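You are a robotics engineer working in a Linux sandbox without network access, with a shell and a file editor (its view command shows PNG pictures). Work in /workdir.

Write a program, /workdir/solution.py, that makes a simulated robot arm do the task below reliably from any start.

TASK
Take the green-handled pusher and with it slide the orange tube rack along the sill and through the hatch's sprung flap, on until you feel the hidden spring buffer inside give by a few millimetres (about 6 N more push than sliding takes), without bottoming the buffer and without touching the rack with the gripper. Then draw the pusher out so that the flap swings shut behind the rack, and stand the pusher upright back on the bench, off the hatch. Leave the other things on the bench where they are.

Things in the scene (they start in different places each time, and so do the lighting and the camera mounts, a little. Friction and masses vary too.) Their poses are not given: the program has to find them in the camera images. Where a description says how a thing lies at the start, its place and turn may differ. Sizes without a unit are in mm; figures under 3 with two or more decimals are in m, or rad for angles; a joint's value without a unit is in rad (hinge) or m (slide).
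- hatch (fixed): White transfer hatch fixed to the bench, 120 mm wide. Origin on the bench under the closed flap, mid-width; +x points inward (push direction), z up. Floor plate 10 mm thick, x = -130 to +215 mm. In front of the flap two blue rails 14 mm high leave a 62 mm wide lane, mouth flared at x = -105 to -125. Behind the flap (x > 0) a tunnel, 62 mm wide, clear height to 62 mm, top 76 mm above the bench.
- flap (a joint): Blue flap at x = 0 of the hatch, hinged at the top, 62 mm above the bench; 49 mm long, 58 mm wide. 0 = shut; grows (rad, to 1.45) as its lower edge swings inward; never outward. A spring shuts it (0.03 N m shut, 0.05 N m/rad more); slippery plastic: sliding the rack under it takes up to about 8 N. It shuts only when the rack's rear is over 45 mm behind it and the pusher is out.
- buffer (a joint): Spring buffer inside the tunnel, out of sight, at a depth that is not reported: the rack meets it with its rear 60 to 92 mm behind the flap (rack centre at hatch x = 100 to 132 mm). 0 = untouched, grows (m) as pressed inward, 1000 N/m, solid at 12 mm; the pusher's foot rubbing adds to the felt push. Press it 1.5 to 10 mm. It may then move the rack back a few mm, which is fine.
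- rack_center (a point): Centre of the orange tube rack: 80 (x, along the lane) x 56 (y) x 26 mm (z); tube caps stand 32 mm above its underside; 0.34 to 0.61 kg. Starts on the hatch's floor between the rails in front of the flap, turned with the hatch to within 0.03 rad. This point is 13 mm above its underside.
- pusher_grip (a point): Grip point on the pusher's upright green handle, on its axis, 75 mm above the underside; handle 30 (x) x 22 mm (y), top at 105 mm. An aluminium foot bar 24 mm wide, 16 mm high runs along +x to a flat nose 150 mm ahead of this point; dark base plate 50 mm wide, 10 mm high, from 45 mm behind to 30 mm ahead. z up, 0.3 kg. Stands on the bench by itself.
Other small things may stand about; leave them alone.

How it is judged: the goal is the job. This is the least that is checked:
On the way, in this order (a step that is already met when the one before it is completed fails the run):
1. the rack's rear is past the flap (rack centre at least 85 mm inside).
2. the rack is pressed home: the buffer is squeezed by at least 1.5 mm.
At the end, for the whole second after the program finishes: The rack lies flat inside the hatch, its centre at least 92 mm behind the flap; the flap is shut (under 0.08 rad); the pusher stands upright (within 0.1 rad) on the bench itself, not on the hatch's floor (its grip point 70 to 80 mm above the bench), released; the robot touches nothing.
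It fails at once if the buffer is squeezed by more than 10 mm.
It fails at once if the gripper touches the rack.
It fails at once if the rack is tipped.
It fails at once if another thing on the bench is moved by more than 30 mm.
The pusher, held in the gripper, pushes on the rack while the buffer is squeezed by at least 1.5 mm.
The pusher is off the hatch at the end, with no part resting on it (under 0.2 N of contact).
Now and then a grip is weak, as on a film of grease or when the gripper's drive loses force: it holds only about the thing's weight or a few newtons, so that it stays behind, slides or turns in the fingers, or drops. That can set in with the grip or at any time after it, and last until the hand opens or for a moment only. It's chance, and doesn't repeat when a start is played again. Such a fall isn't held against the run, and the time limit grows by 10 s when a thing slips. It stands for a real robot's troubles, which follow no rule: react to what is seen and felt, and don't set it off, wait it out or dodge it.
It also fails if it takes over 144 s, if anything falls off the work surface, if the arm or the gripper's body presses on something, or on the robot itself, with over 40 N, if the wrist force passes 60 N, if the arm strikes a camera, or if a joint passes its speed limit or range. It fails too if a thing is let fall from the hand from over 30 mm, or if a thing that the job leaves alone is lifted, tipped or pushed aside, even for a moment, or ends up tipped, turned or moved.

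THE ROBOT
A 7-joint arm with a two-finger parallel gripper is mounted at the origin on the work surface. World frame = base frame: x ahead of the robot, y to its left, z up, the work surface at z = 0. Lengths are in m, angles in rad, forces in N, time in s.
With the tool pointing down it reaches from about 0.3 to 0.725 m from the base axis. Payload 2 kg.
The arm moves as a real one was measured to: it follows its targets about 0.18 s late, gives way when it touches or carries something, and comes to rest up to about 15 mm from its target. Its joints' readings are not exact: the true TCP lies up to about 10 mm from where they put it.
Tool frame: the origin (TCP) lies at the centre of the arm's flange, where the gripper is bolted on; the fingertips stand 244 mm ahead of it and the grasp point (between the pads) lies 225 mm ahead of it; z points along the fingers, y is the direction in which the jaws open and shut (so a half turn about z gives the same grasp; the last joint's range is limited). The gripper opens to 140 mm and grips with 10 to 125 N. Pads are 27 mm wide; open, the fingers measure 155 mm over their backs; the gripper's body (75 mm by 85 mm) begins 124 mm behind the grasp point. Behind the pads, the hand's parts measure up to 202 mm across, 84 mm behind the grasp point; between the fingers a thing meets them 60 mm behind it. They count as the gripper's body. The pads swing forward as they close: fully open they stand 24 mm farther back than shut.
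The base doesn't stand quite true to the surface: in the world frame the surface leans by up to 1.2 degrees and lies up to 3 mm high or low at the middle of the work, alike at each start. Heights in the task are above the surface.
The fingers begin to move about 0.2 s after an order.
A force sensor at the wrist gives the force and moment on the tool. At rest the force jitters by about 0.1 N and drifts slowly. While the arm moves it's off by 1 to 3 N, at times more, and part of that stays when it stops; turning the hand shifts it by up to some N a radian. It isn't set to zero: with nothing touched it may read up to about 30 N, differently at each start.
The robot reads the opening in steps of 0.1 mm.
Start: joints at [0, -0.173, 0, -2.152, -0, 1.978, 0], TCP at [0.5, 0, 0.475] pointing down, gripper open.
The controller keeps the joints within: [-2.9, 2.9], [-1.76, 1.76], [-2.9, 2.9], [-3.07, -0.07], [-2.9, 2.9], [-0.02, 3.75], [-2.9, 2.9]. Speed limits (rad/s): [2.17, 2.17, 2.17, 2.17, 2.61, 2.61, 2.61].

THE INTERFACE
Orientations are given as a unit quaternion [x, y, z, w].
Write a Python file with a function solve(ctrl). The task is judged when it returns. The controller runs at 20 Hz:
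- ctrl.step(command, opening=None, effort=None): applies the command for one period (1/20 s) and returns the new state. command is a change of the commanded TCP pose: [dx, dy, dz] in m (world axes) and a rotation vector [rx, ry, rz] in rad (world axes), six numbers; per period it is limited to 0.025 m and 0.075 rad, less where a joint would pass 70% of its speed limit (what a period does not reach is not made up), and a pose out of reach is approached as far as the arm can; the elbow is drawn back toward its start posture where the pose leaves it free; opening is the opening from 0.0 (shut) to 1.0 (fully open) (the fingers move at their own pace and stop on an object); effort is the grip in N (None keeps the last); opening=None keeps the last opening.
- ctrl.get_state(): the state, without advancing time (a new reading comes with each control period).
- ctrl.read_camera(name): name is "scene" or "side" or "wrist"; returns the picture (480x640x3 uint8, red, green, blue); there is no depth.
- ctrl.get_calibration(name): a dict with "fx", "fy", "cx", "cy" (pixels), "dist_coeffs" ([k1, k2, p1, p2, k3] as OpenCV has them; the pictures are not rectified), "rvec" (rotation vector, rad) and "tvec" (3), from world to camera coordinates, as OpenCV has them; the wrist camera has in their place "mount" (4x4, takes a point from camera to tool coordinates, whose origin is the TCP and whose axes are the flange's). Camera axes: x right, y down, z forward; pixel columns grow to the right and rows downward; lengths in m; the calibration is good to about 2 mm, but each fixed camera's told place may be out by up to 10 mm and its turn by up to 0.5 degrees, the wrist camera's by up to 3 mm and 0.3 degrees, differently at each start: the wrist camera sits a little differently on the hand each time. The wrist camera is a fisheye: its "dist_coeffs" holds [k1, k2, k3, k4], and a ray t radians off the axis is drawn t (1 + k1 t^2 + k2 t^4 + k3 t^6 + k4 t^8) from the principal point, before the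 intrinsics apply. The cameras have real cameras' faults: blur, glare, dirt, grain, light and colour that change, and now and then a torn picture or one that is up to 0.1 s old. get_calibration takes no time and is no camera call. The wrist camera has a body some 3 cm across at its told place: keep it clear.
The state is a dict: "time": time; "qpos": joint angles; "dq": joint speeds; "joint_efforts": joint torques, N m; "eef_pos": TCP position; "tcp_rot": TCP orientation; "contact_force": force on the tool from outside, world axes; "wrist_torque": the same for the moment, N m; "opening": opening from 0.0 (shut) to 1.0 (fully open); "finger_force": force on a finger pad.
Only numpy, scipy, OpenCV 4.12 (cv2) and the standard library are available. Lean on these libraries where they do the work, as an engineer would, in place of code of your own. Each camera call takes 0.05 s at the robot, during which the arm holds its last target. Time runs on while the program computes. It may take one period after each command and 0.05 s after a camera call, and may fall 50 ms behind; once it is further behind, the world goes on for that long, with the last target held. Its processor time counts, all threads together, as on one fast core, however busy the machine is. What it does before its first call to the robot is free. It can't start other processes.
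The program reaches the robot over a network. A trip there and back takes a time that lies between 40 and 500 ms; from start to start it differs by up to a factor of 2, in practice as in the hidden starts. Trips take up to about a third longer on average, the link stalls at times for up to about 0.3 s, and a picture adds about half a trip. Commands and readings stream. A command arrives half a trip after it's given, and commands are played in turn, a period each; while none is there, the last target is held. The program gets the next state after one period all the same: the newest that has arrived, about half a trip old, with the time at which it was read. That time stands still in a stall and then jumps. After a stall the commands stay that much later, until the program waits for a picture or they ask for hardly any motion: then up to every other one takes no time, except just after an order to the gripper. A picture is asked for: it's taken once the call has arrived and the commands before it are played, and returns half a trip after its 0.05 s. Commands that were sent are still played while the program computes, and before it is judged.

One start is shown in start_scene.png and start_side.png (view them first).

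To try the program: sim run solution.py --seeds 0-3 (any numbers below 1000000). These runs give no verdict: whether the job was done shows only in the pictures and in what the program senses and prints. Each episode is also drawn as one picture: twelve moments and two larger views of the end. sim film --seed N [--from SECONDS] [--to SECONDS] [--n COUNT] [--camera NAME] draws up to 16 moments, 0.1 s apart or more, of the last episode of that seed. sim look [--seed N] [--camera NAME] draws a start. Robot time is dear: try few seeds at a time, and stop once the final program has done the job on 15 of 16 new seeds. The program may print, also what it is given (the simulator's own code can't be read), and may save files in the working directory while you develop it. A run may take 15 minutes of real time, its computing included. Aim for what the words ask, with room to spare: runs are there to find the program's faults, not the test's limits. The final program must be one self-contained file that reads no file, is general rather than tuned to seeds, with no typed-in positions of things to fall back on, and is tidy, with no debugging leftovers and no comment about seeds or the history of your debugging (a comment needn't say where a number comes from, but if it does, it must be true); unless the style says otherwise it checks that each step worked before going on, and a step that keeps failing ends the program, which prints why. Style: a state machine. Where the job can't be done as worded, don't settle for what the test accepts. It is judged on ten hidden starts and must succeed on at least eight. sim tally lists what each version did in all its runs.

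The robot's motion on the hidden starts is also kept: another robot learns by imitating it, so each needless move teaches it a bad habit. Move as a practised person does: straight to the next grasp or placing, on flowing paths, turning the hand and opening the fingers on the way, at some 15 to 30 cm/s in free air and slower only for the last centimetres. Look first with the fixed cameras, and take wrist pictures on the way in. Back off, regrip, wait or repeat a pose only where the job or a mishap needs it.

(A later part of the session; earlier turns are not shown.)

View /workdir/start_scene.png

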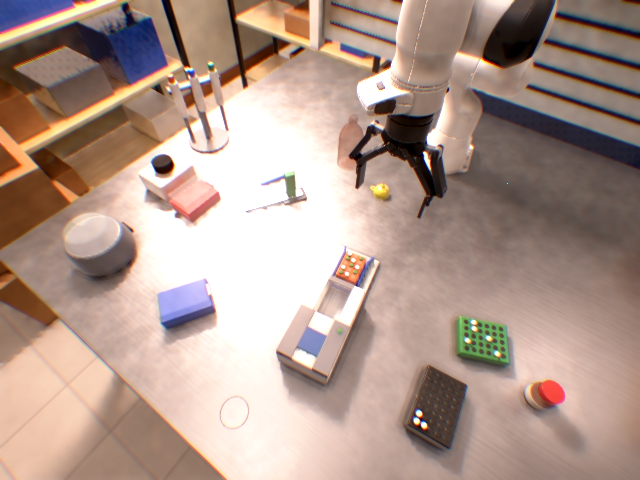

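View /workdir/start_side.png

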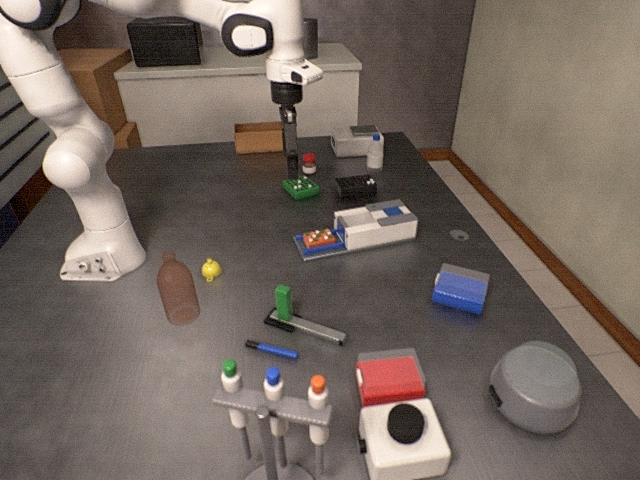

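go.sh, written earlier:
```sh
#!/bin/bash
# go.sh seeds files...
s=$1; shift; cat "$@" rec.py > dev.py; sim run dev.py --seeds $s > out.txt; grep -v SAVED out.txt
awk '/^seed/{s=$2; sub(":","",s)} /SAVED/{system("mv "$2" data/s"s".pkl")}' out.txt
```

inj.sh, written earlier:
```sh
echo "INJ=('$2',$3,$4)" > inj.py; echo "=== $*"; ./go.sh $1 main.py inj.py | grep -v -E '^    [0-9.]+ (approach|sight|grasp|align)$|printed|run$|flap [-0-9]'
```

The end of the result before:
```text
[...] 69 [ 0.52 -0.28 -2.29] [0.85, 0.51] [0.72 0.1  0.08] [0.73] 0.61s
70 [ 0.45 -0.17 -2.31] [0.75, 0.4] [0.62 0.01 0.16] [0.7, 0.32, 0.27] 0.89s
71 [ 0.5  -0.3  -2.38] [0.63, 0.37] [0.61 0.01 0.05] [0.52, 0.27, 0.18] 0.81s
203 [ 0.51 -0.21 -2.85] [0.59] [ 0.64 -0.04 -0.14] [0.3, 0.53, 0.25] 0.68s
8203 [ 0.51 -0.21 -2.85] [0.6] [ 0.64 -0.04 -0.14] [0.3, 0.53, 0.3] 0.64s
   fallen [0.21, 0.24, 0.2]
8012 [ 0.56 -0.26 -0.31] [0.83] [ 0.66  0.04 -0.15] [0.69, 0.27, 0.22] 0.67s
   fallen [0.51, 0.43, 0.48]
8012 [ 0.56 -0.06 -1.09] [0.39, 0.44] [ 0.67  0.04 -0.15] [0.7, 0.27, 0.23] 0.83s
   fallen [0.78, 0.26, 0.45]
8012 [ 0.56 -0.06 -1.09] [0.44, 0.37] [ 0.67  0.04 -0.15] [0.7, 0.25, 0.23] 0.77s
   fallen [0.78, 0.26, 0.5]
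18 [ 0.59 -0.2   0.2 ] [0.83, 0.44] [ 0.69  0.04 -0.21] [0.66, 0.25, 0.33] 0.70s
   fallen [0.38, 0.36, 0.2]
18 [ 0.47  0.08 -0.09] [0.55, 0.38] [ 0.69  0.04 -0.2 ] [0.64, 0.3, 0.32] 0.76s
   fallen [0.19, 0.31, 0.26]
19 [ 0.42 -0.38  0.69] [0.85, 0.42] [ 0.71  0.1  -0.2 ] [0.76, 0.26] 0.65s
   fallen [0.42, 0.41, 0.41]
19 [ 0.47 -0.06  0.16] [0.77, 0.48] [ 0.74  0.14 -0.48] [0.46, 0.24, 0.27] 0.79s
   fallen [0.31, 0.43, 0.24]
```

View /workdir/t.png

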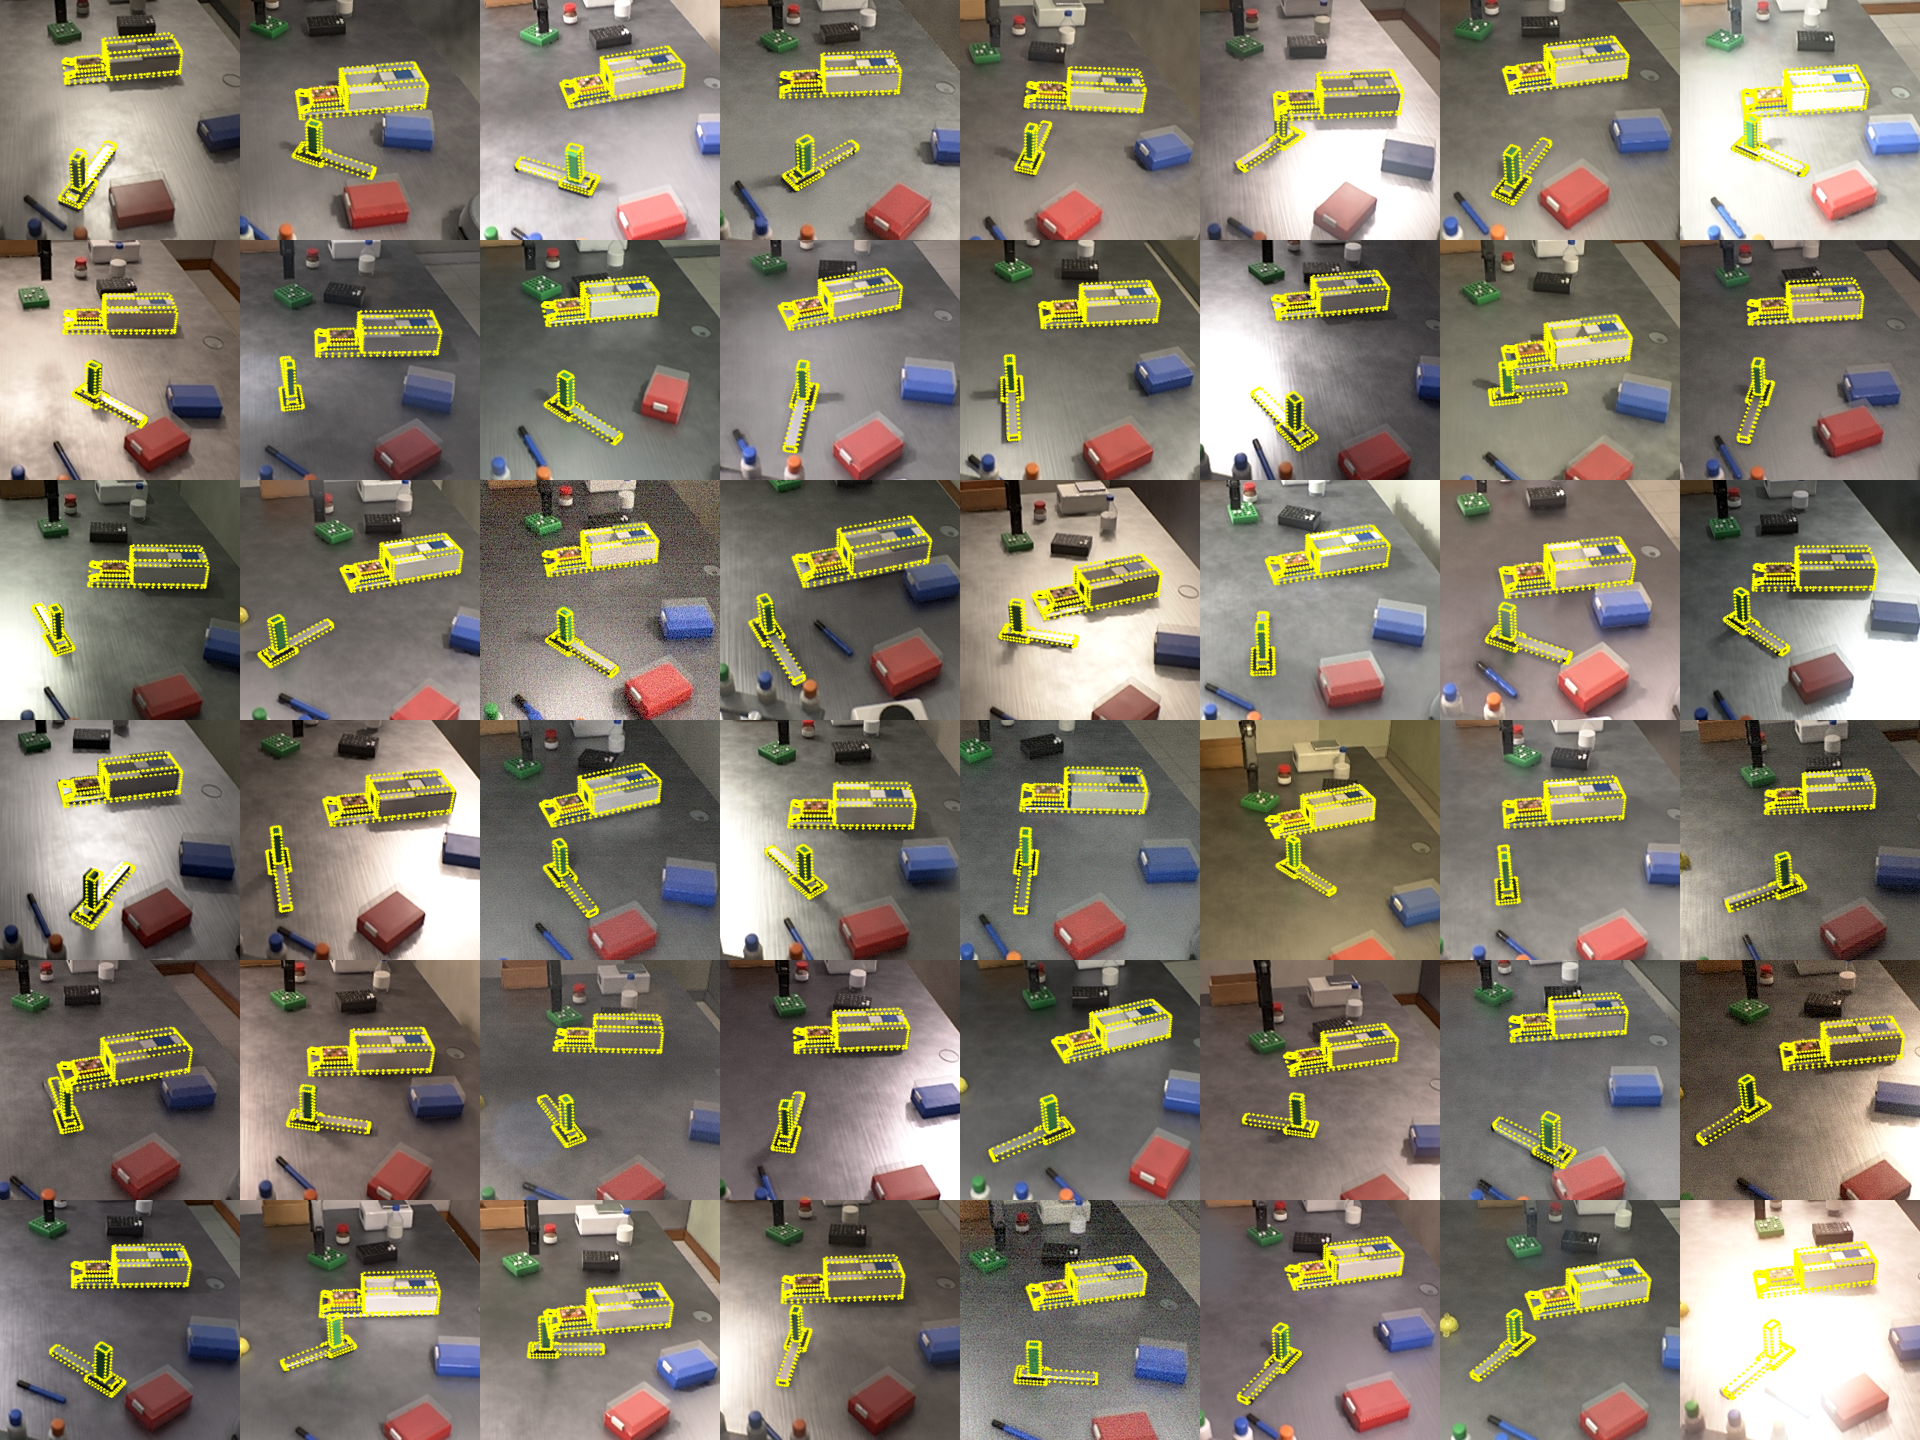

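```bash
cd /workdir; python3 - <<'E'
s=open('main.py').read()
a=s.index("    matches = [agreed_pose");b=s.index("def find_standing_pusher")
s=s[:a]+'''    best, best_score = None, GOOD_MATCH
    for layer, spots in common_peaks(scores):
        place, score = agreed_pose(shape, views, spots, attitudes[layer])
        if score > best_score:
            best, best_score = place, score
        if score > SURE_MATCH:
            break
    return best, best_score


'''+s[b:]
s=s.replace("GOOD_MATCH = 0.38  # least edge score in the fixed cameras","GOOD_MATCH, SURE_MATCH = 0.38, 0.65  # edge scores: the least accepted, and one that ends the search")
open('main.py','w').write(s)
E
bash inj.sh 20 push 25 5; ./go.sh 203,71,58 main.py | grep -v -E '^    [0-9.]+ [a-z_]+$|drawn'; python3 an.py 203 71 58; sim tally | tail -2
```

View /workdir/p.png

View /workdir/t.png

```text
=== 20 push 25 5
seed 20: ran (40.82 s, 1.47 s of it while the program computed)
  peaks (forces smoothed over 0.04 s; joint_speed as a share of its limit): {'wrist_N': 18.7, 'joint_speed': 0.42}
    0.0 survey
      sight [ 0.0046 -0.0001 -0.0061] [ 0.5359 -0.2603  0.0033  0.0128 -0.0152 -2.5418] 0.79
      grasp [ 0.0052  0.0021 -0.0014  0.0047  0.0021  0.0035] 0.0284 98
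    6.2 bring
      hold [ 0.0009 -0.0019 -0.0017 -0.0062 -0.0017 -0.0033] 0.73 False
      hatch [0.0094 0.0053 0.0189] [ 0.683  -0.0829 -0.0029  0.0003 -0.0011  0.0106] [-0.0545 -0.0003 -0.0089] 0.67
    10.6 push
    INJECT
    14.1 s: the pusher slipped or jammed before the buffer was felt.
    14.1 let_go
      sight [ 0.0112 -0.0048  0.0088] [ 0.4703 -0.0901  0.0066 -0.0102 -0.0766  0.0198] 0.76
      grasp [ 0.0006  0.0008  0.0046  0.009  -0.0228  0.0012] 0.028900000000000002 98
    19.0 bring
      hold [ 0.0023  0.0006  0.0014  0.0052 -0.0104  0.0058] 0.73 False
    21.0 push
      press 0.0749 5.4 1.6
    27.4 withdraw
      hold [ 0.0001 -0.      0.0001 -0.0006 -0.0026 -0.0003] 0.72 False
    30.1 put_back
      placed [ 0.0003  0.0001 -0.0016 -0.0052 -0.0012  0.0073]
    36.0 release
      final [ 0.0013 -0.001  -0.0013 -0.0012  0.0057 -0.0067] 0.81
    Done: the rack is pressed home, the flap is shut and the pusher stands on the bench.
seed 20 drawn, picture: /workdir/pics/film_127_20.png
seed 203: ran (33.12 s, 1.27 s of it while the program computed)
  peaks (forces smoothed over 0.04 s; joint_speed as a share of its limit): {'wrist_N': 9.06, 'joint_speed': 0.42}
  printed:
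      sight [-0.0006 -0.0158  0.0044] [ 0.513  -0.2231 -0.0018  0.0106 -0.0138 -2.8414] 0.72
      grasp [ 0.0067 -0.0011 -0.0021 -0.0008  0.0036  0.0113] 0.0286 98
      hold [ 0.0003 -0.0021 -0.0008 -0.0076 -0.0013 -0.0011] 0.66 False
      hatch [ 0.0031 -0.0106  0.0274] [ 0.641  -0.0463 -0.0025 -0.0033 -0.0026 -0.1094] [-0.0549 -0.0017 -0.0251] 0.7
      press 0.0718 5.4 1.8
      hold [-0.0001  0.      0.      0.0046  0.0004  0.0004] 0.68 False
      flap 0.006615107 0.51211756 0.4233551
      placed [-0.0057  0.0006 -0.0006  0.0087  0.0037 -0.0006]
      final [-0.0078 -0.0018  0.0005 -0.002   0.0056 -0.0012] 0.7
    Done: the rack is pressed home, the flap is shut and the pusher stands on the bench.
seed 71: ran (32.12 s, 1.36 s of it while the program computed)
  peaks (forces smoothed over 0.04 s; joint_speed as a share of its limit): {'wrist_N': 8.46, 'joint_speed': 0.39}
  printed:
      sight [-0.0053 -0.0133 -0.0169] [ 0.4932 -0.3151  0.0023  0.0001 -0.016  -2.3934] 0.78
      grasp [ 0.0036 -0.0024 -0.001   0.006   0.0081 -0.0027] 0.0284 98
      hold [ 0.0001 -0.0018 -0.0014 -0.0013  0.0066  0.0038] 0.66 False
      hatch [ 0.0034 -0.0034 -0.0026] [ 0.6099  0.0079 -0.0012 -0.0063 -0.0004  0.0515] [-0.0572 -0.0003 -0.016 ] 0.49
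      press 0.0682 5.2 1.6
      hold [-0.     -0.      0.0001  0.0002  0.0013 -0.0003] 0.65 False
      flap 0.018316286 0.32290286 0.21091346
      placed [-0.0006 -0.0006 -0.0012 -0.0054  0.0003  0.0036]
      final [-0.0002 -0.0022 -0.0019 -0.0089  0.0011 -0.0052] 0.8
    Done: the rack is pressed home, the flap is shut and the pusher stands on the bench.
seed 58: ran (31.02 s, 1.04 s of it while the program computed)
  peaks (forces smoothed over 0.04 s; joint_speed as a share of its limit): {'wrist_N': 8.53, 'joint_speed': 0.59}
  printed:
      sight [ 0.0068 -0.0064 -0.0011] [ 0.5076 -0.2463  0.0028  0.0116  0.0114  1.9587] 0.71
      grasp [ 0.0013  0.0029 -0.0027 -0.0094 -0.0041 -0.008 ] 0.0284 98
      hold [-0.0014 -0.0004 -0.0011  0.0015 -0.0029  0.0064] 0.53 False
      hatch [0.01   0.0022 0.0631] [ 0.6434  0.208   0.0054 -0.0019 -0.     -0.1108] [-0.0582  0.0009 -0.0147] 0.49
      press 0.0892 5.8 1.8
      hold [-0.      0.0001  0.0003 -0.0003 -0.0028 -0.0009] 0.58 False
      flap -0.0076607233 0.2515943 0.09830001
      placed [-0.0076  0.0038  0.0007 -0.0092  0.0052 -0.0079]
      final [-0.0068  0.003  -0.0012 -0.0031  0.0089 -0.0124] 0.74
    Done: the rack is pressed home, the flap is shut and the pusher stands on the bench.
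3 run
version 23, dev.py: 1 runs, on seeds 20; peak wrist force 19 N, highest fall 1 mm, largest shift of a thing to be left alone 0 mm
version 24, dev.py: 3 runs, on seeds 58,71,203; peak wrist force 9 N, highest fall 0 mm, largest shift of a thing to be left alone 0 mm
```

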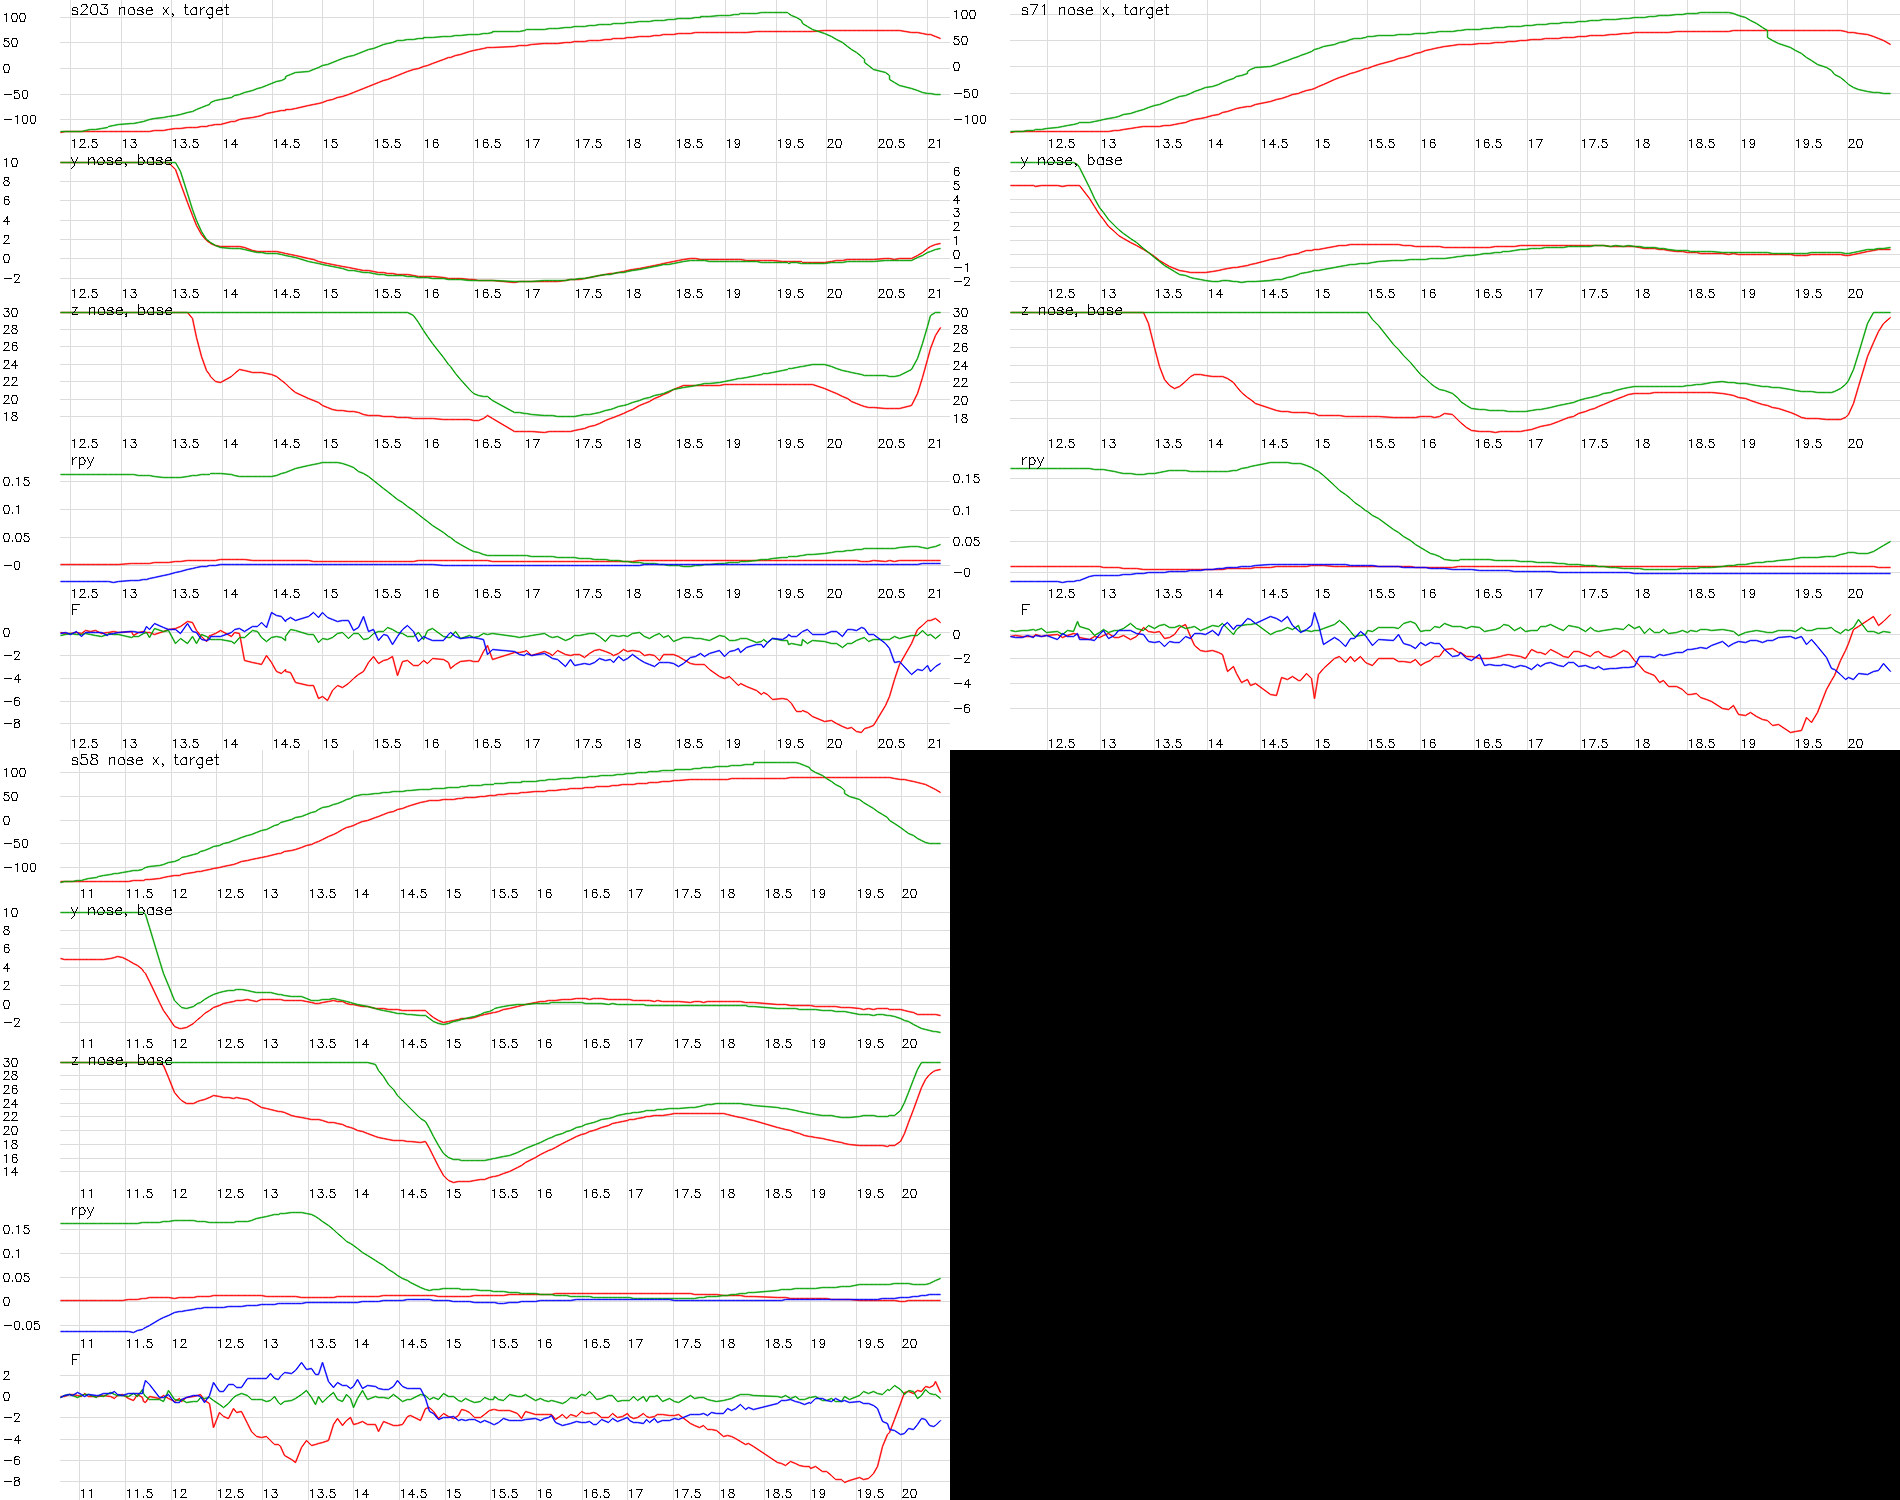

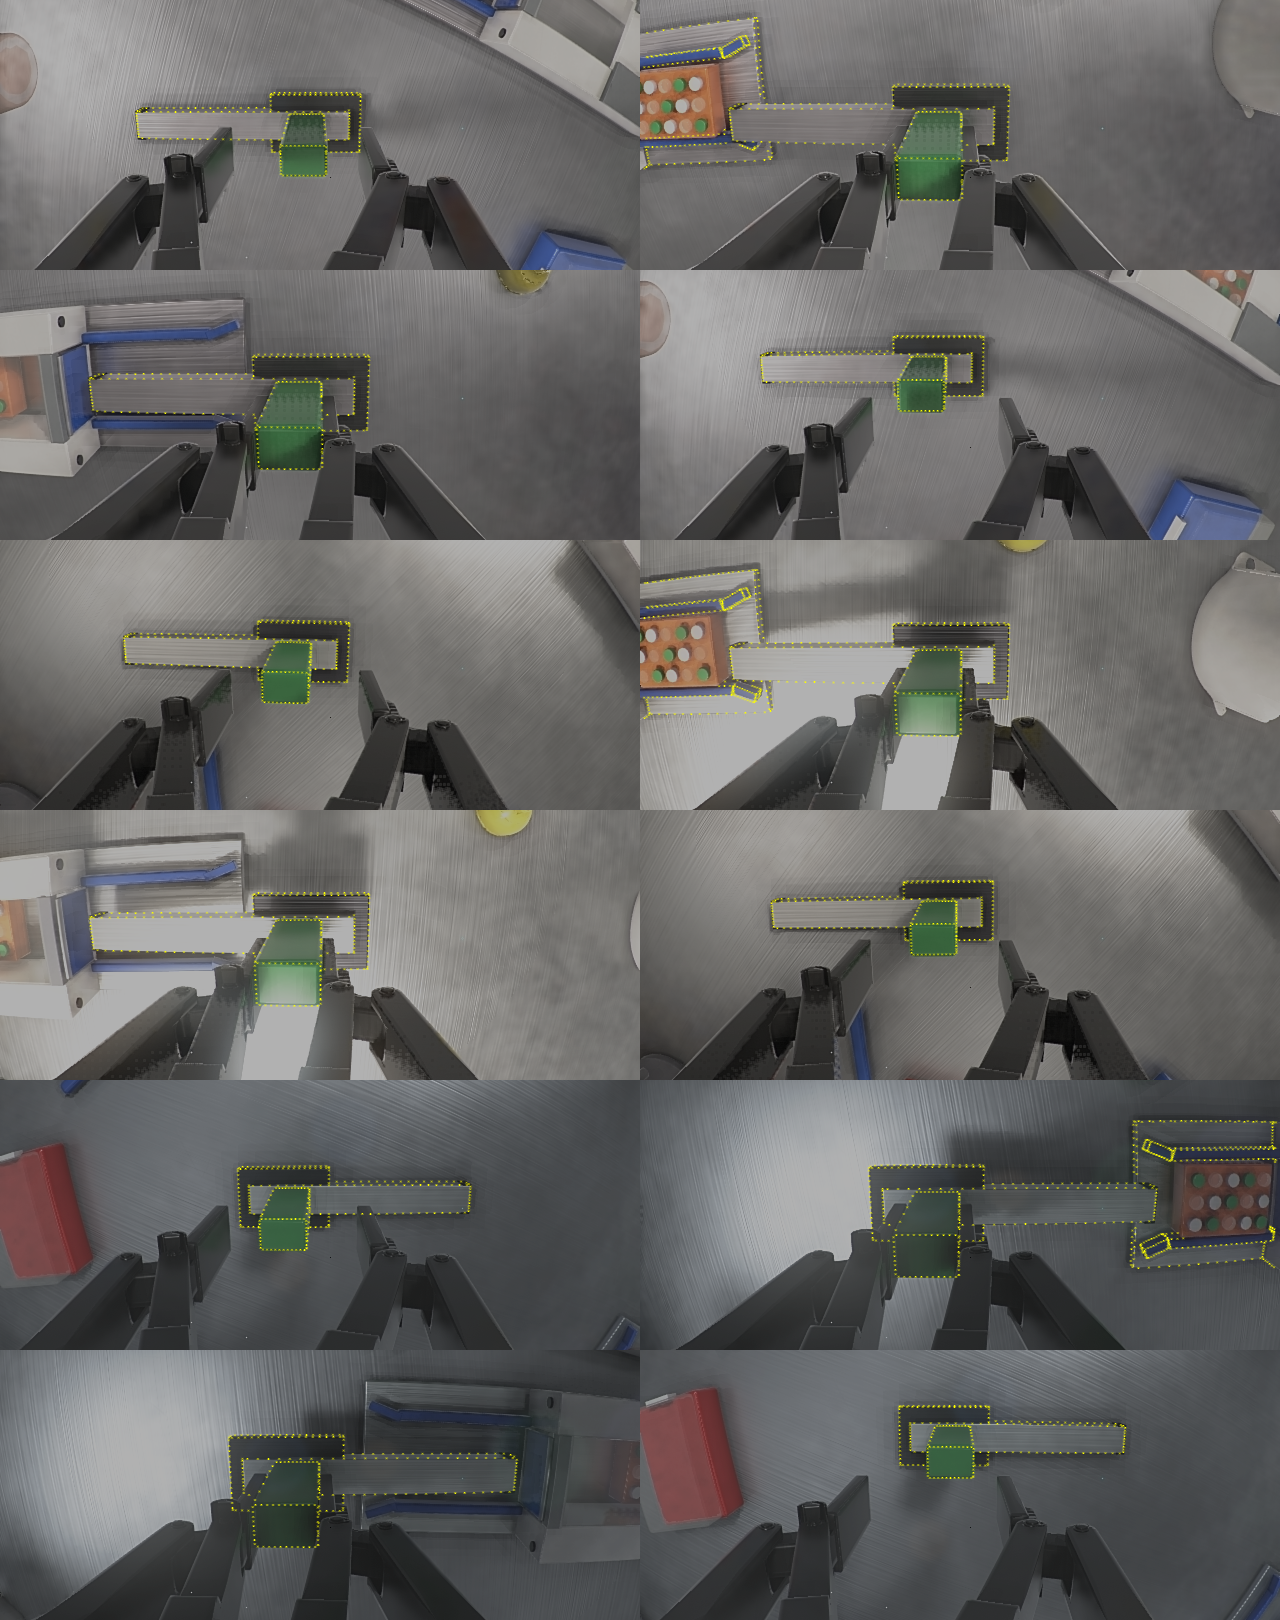

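```bash
cd /workdir; sed -i 's/> 0.25 \* (rails - floor)/> 0.12 * (rails - floor)/' main.py; grep -v '#D$' main.py > solution.py; awk 'length>120' solution.py; grep -n -E 'print|note\(|shot\(|LAST|seed' solution.py; rm -f final.txt; for r in 300-303 304-307 308-311 312-315; do sim run solution.py --seeds $r | tee -a final.txt | grep -v -E 'printed|drawn'| sed 's/(forces smoothed.*limit)//'; [ $(grep -c Giving final.txt) -gt 1 ] && break; done; sim tally | tail -1
python3 - <<'E'
import re,cv2,numpy as np,off
A=[]
for s,f in re.findall(r'seed (\d+) drawn, picture: (\S+)',open('final.txt').read()):
    im=cv2.imread(f);e=np.hstack([cv2.resize(im[470:650,920:1160],(320,240)),im[780:1020,760:1080]]);cv2.putText(e,s,(5,20),0,.6,(0,0,255),2);A.append(e)
off.sheet(A,3)
E
```

View /workdir/t.png

```text
688:                print(f"Giving up after {MAX_VISITS} tries at '{state.__name__}': {self.trouble}.")
697:        print(f"{self.arm.state['time']:.1f} s: {trouble}.")
843:        print("Done: the rack is pressed home, the flap is shut and the pusher stands on the bench.")
seed 300: ran (29.67 s, 0.96 s of it while the program computed)
  peaks : {'wrist_N': 8.44, 'joint_speed': 0.44}
    Done: the rack is pressed home, the flap is shut and the pusher stands on the bench.
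seed 301: ran (32.25 s, 1.07 s of it while the program computed)
  peaks : {'wrist_N': 9.4, 'joint_speed': 0.27}
    Done: the rack is pressed home, the flap is shut and the pusher stands on the bench.
seed 302: ran (28.17 s, 1.02 s of it while the program computed)
  peaks : {'wrist_N': 7.82, 'joint_speed': 0.55}
    Done: the rack is pressed home, the flap is shut and the pusher stands on the bench.
seed 303: ran (29.67 s, 1.03 s of it while the program computed)
  peaks : {'wrist_N': 8.3, 'joint_speed': 0.4}
    Done: the rack is pressed home, the flap is shut and the pusher stands on the bench.
4 run
seed 304: ran (40.62 s, 1.91 s of it while the program computed)
  peaks : {'wrist_N': 8.6, 'joint_speed': 0.42}
    9.0 s: the pusher slipped in the fingers.
    Done: the rack is pressed home, the flap is shut and the pusher stands on the bench.
seed 305: ran (30.02 s, 1.12 s of it while the program computed)
  peaks : {'wrist_N': 9.07, 'joint_speed': 0.57}
    Done: the rack is pressed home, the flap is shut and the pusher stands on the bench.
seed 306: ran (31.03 s, 1.07 s of it while the program computed)
  peaks : {'wrist_N': 8.15, 'joint_speed': 0.39}
    Done: the rack is pressed home, the flap is shut and the pusher stands on the bench.
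seed 307: ran (30.46 s, 1.06 s of it while the program computed)
  peaks : {'wrist_N': 9.38, 'joint_speed': 0.61}
    Done: the rack is pressed home, the flap is shut and the pusher stands on the bench.
4 run
seed 308: ran (31.52 s, 1.29 s of it while the program computed)
  peaks : {'wrist_N': 8.56, 'joint_speed': 0.42}
    Done: the rack is pressed home, the flap is shut and the pusher stands on the bench.
seed 309: ran (29.17 s, 1.12 s of it while the program computed)
  peaks : {'wrist_N': 8.37, 'joint_speed': 0.35}
    Done: the rack is pressed home, the flap is shut and the pusher stands on the bench.
seed 310: ran (30.89 s, 1.07 s of it while the program computed)
  peaks : {'wrist_N': 9.2, 'joint_speed': 0.58}
    Done: the rack is pressed home, the flap is shut and the pusher stands on the bench.
seed 311: ran (30.8 s, 1.12 s of it while the program computed)
  peaks : {'wrist_N': 8.89, 'joint_speed': 0.59}
    Done: the rack is pressed home, the flap is shut and the pusher stands on the bench.
4 run
seed 312: ran (30.86 s, 0.97 s of it while the program computed)
  peaks : {'wrist_N': 8.17, 'joint_speed': 0.38}
    Done: the rack is pressed home, the flap is shut and the pusher stands on the bench.
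seed 313: ran (29.6 s, 1.0 s of it while the program computed)
  peaks : {'wrist_N': 8.13, 'joint_speed': 0.4}
    Done: the rack is pressed home, the flap is shut and the pusher stands on the bench.
seed 314: ran (31.46 s, 1.11 s of it while the program computed)
  peaks : {'wrist_N': 8.27, 'joint_speed': 0.43}
    Done: the rack is pressed home, the flap is shut and the pusher stands on the bench.
seed 315: ran (31.83 s, 1.08 s of it while the program computed)
  peaks : {'wrist_N': 8.46, 'joint_speed': 0.5}
    Done: the rack is pressed home, the flap is shut and the pusher stands on the bench.
4 run
version 25, solution.py as it stands: 16 runs, on seeds 300-315; peak wrist force 9 N, highest fall 0 mm, largest shift of a thing to be left alone 0 mm
```

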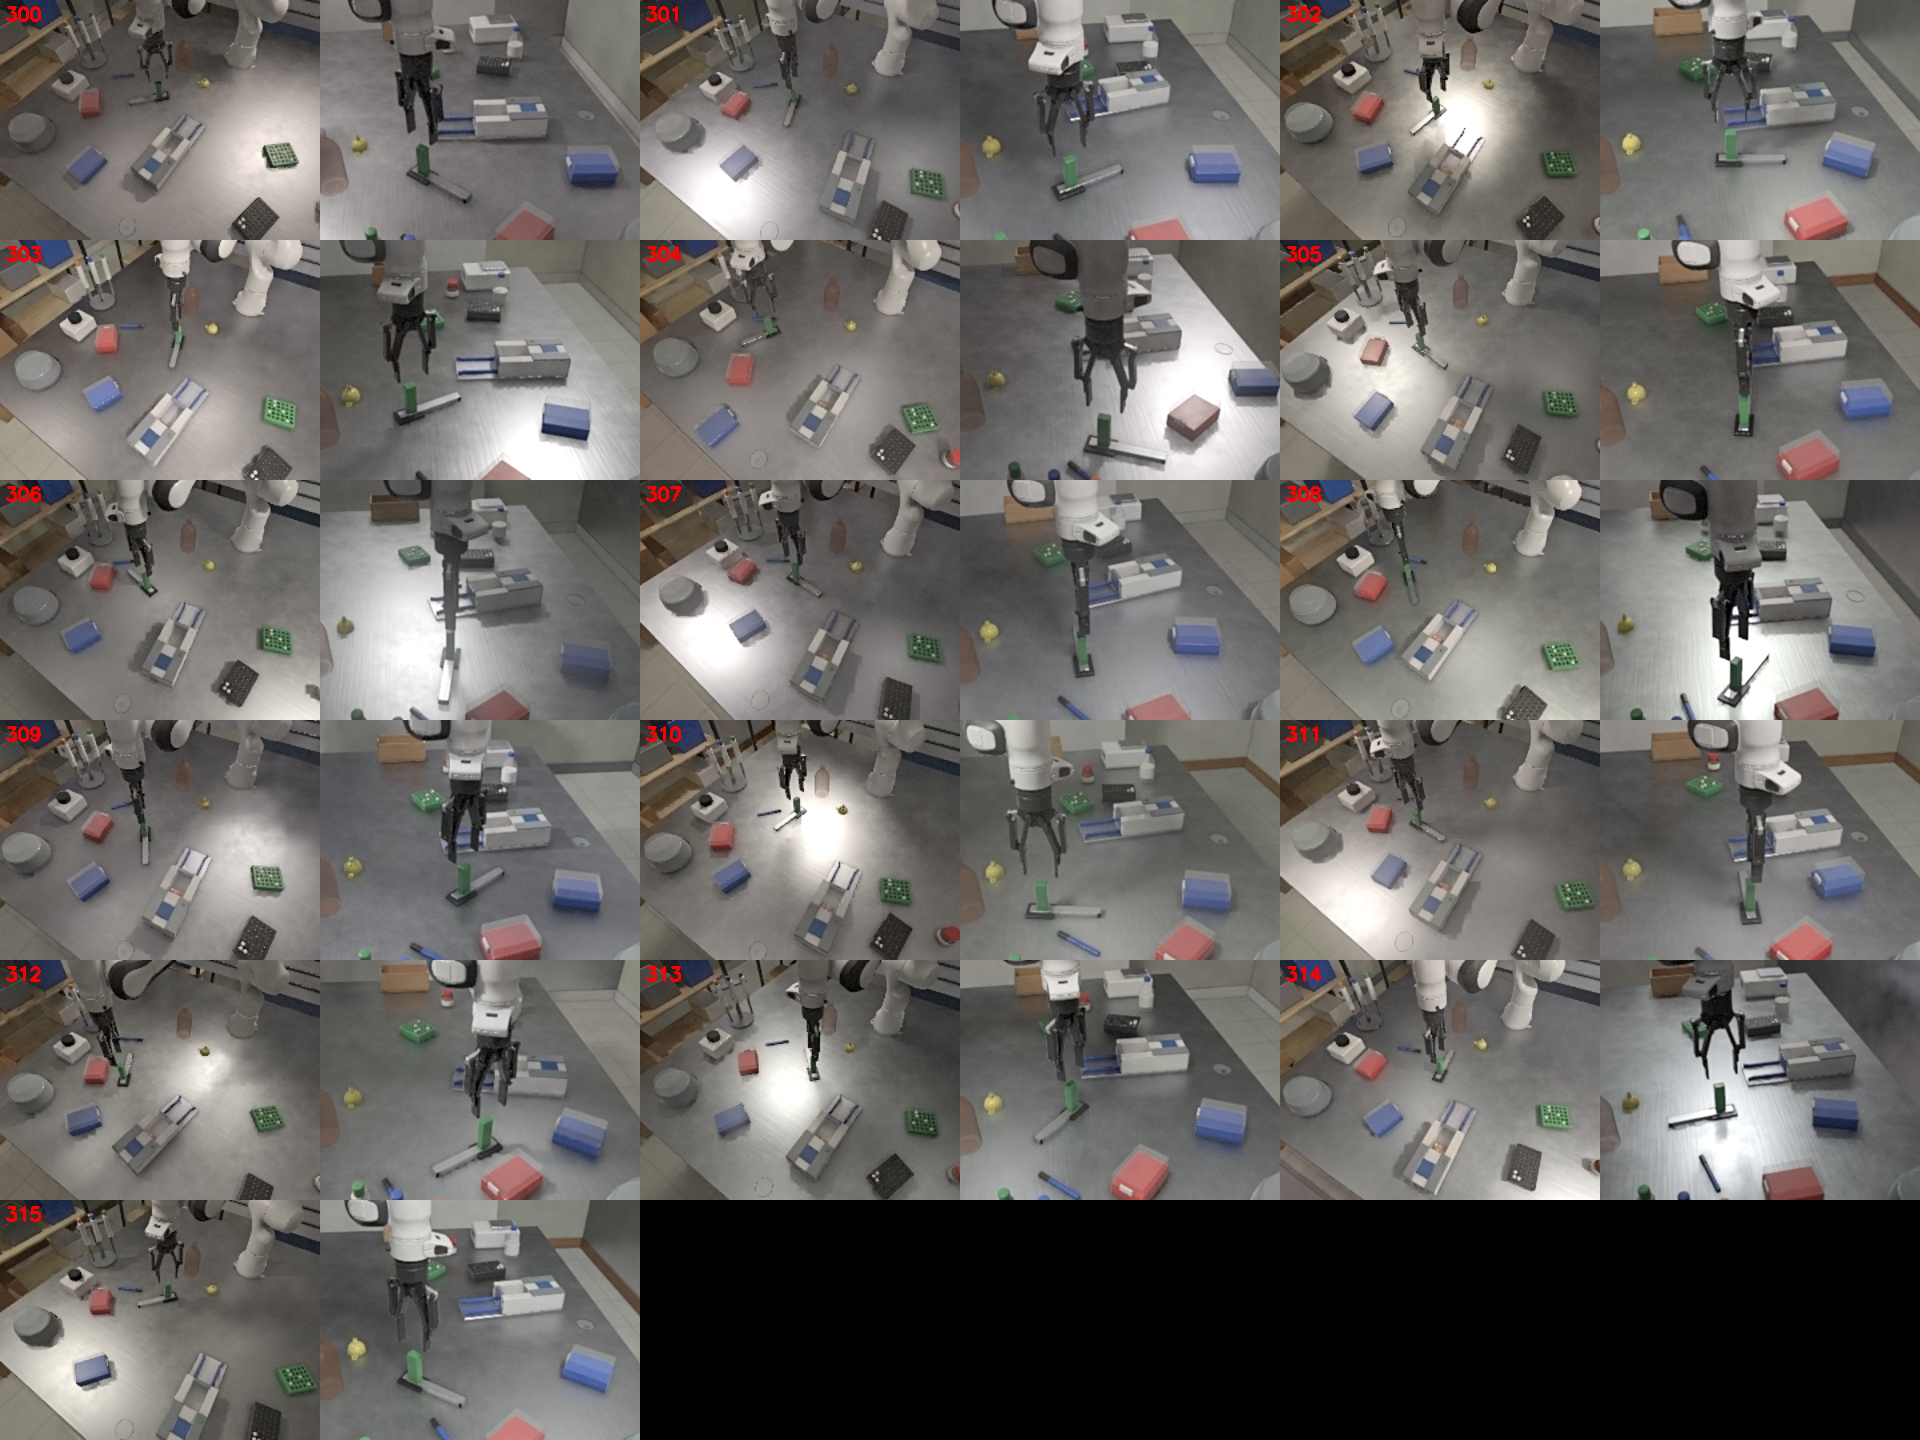

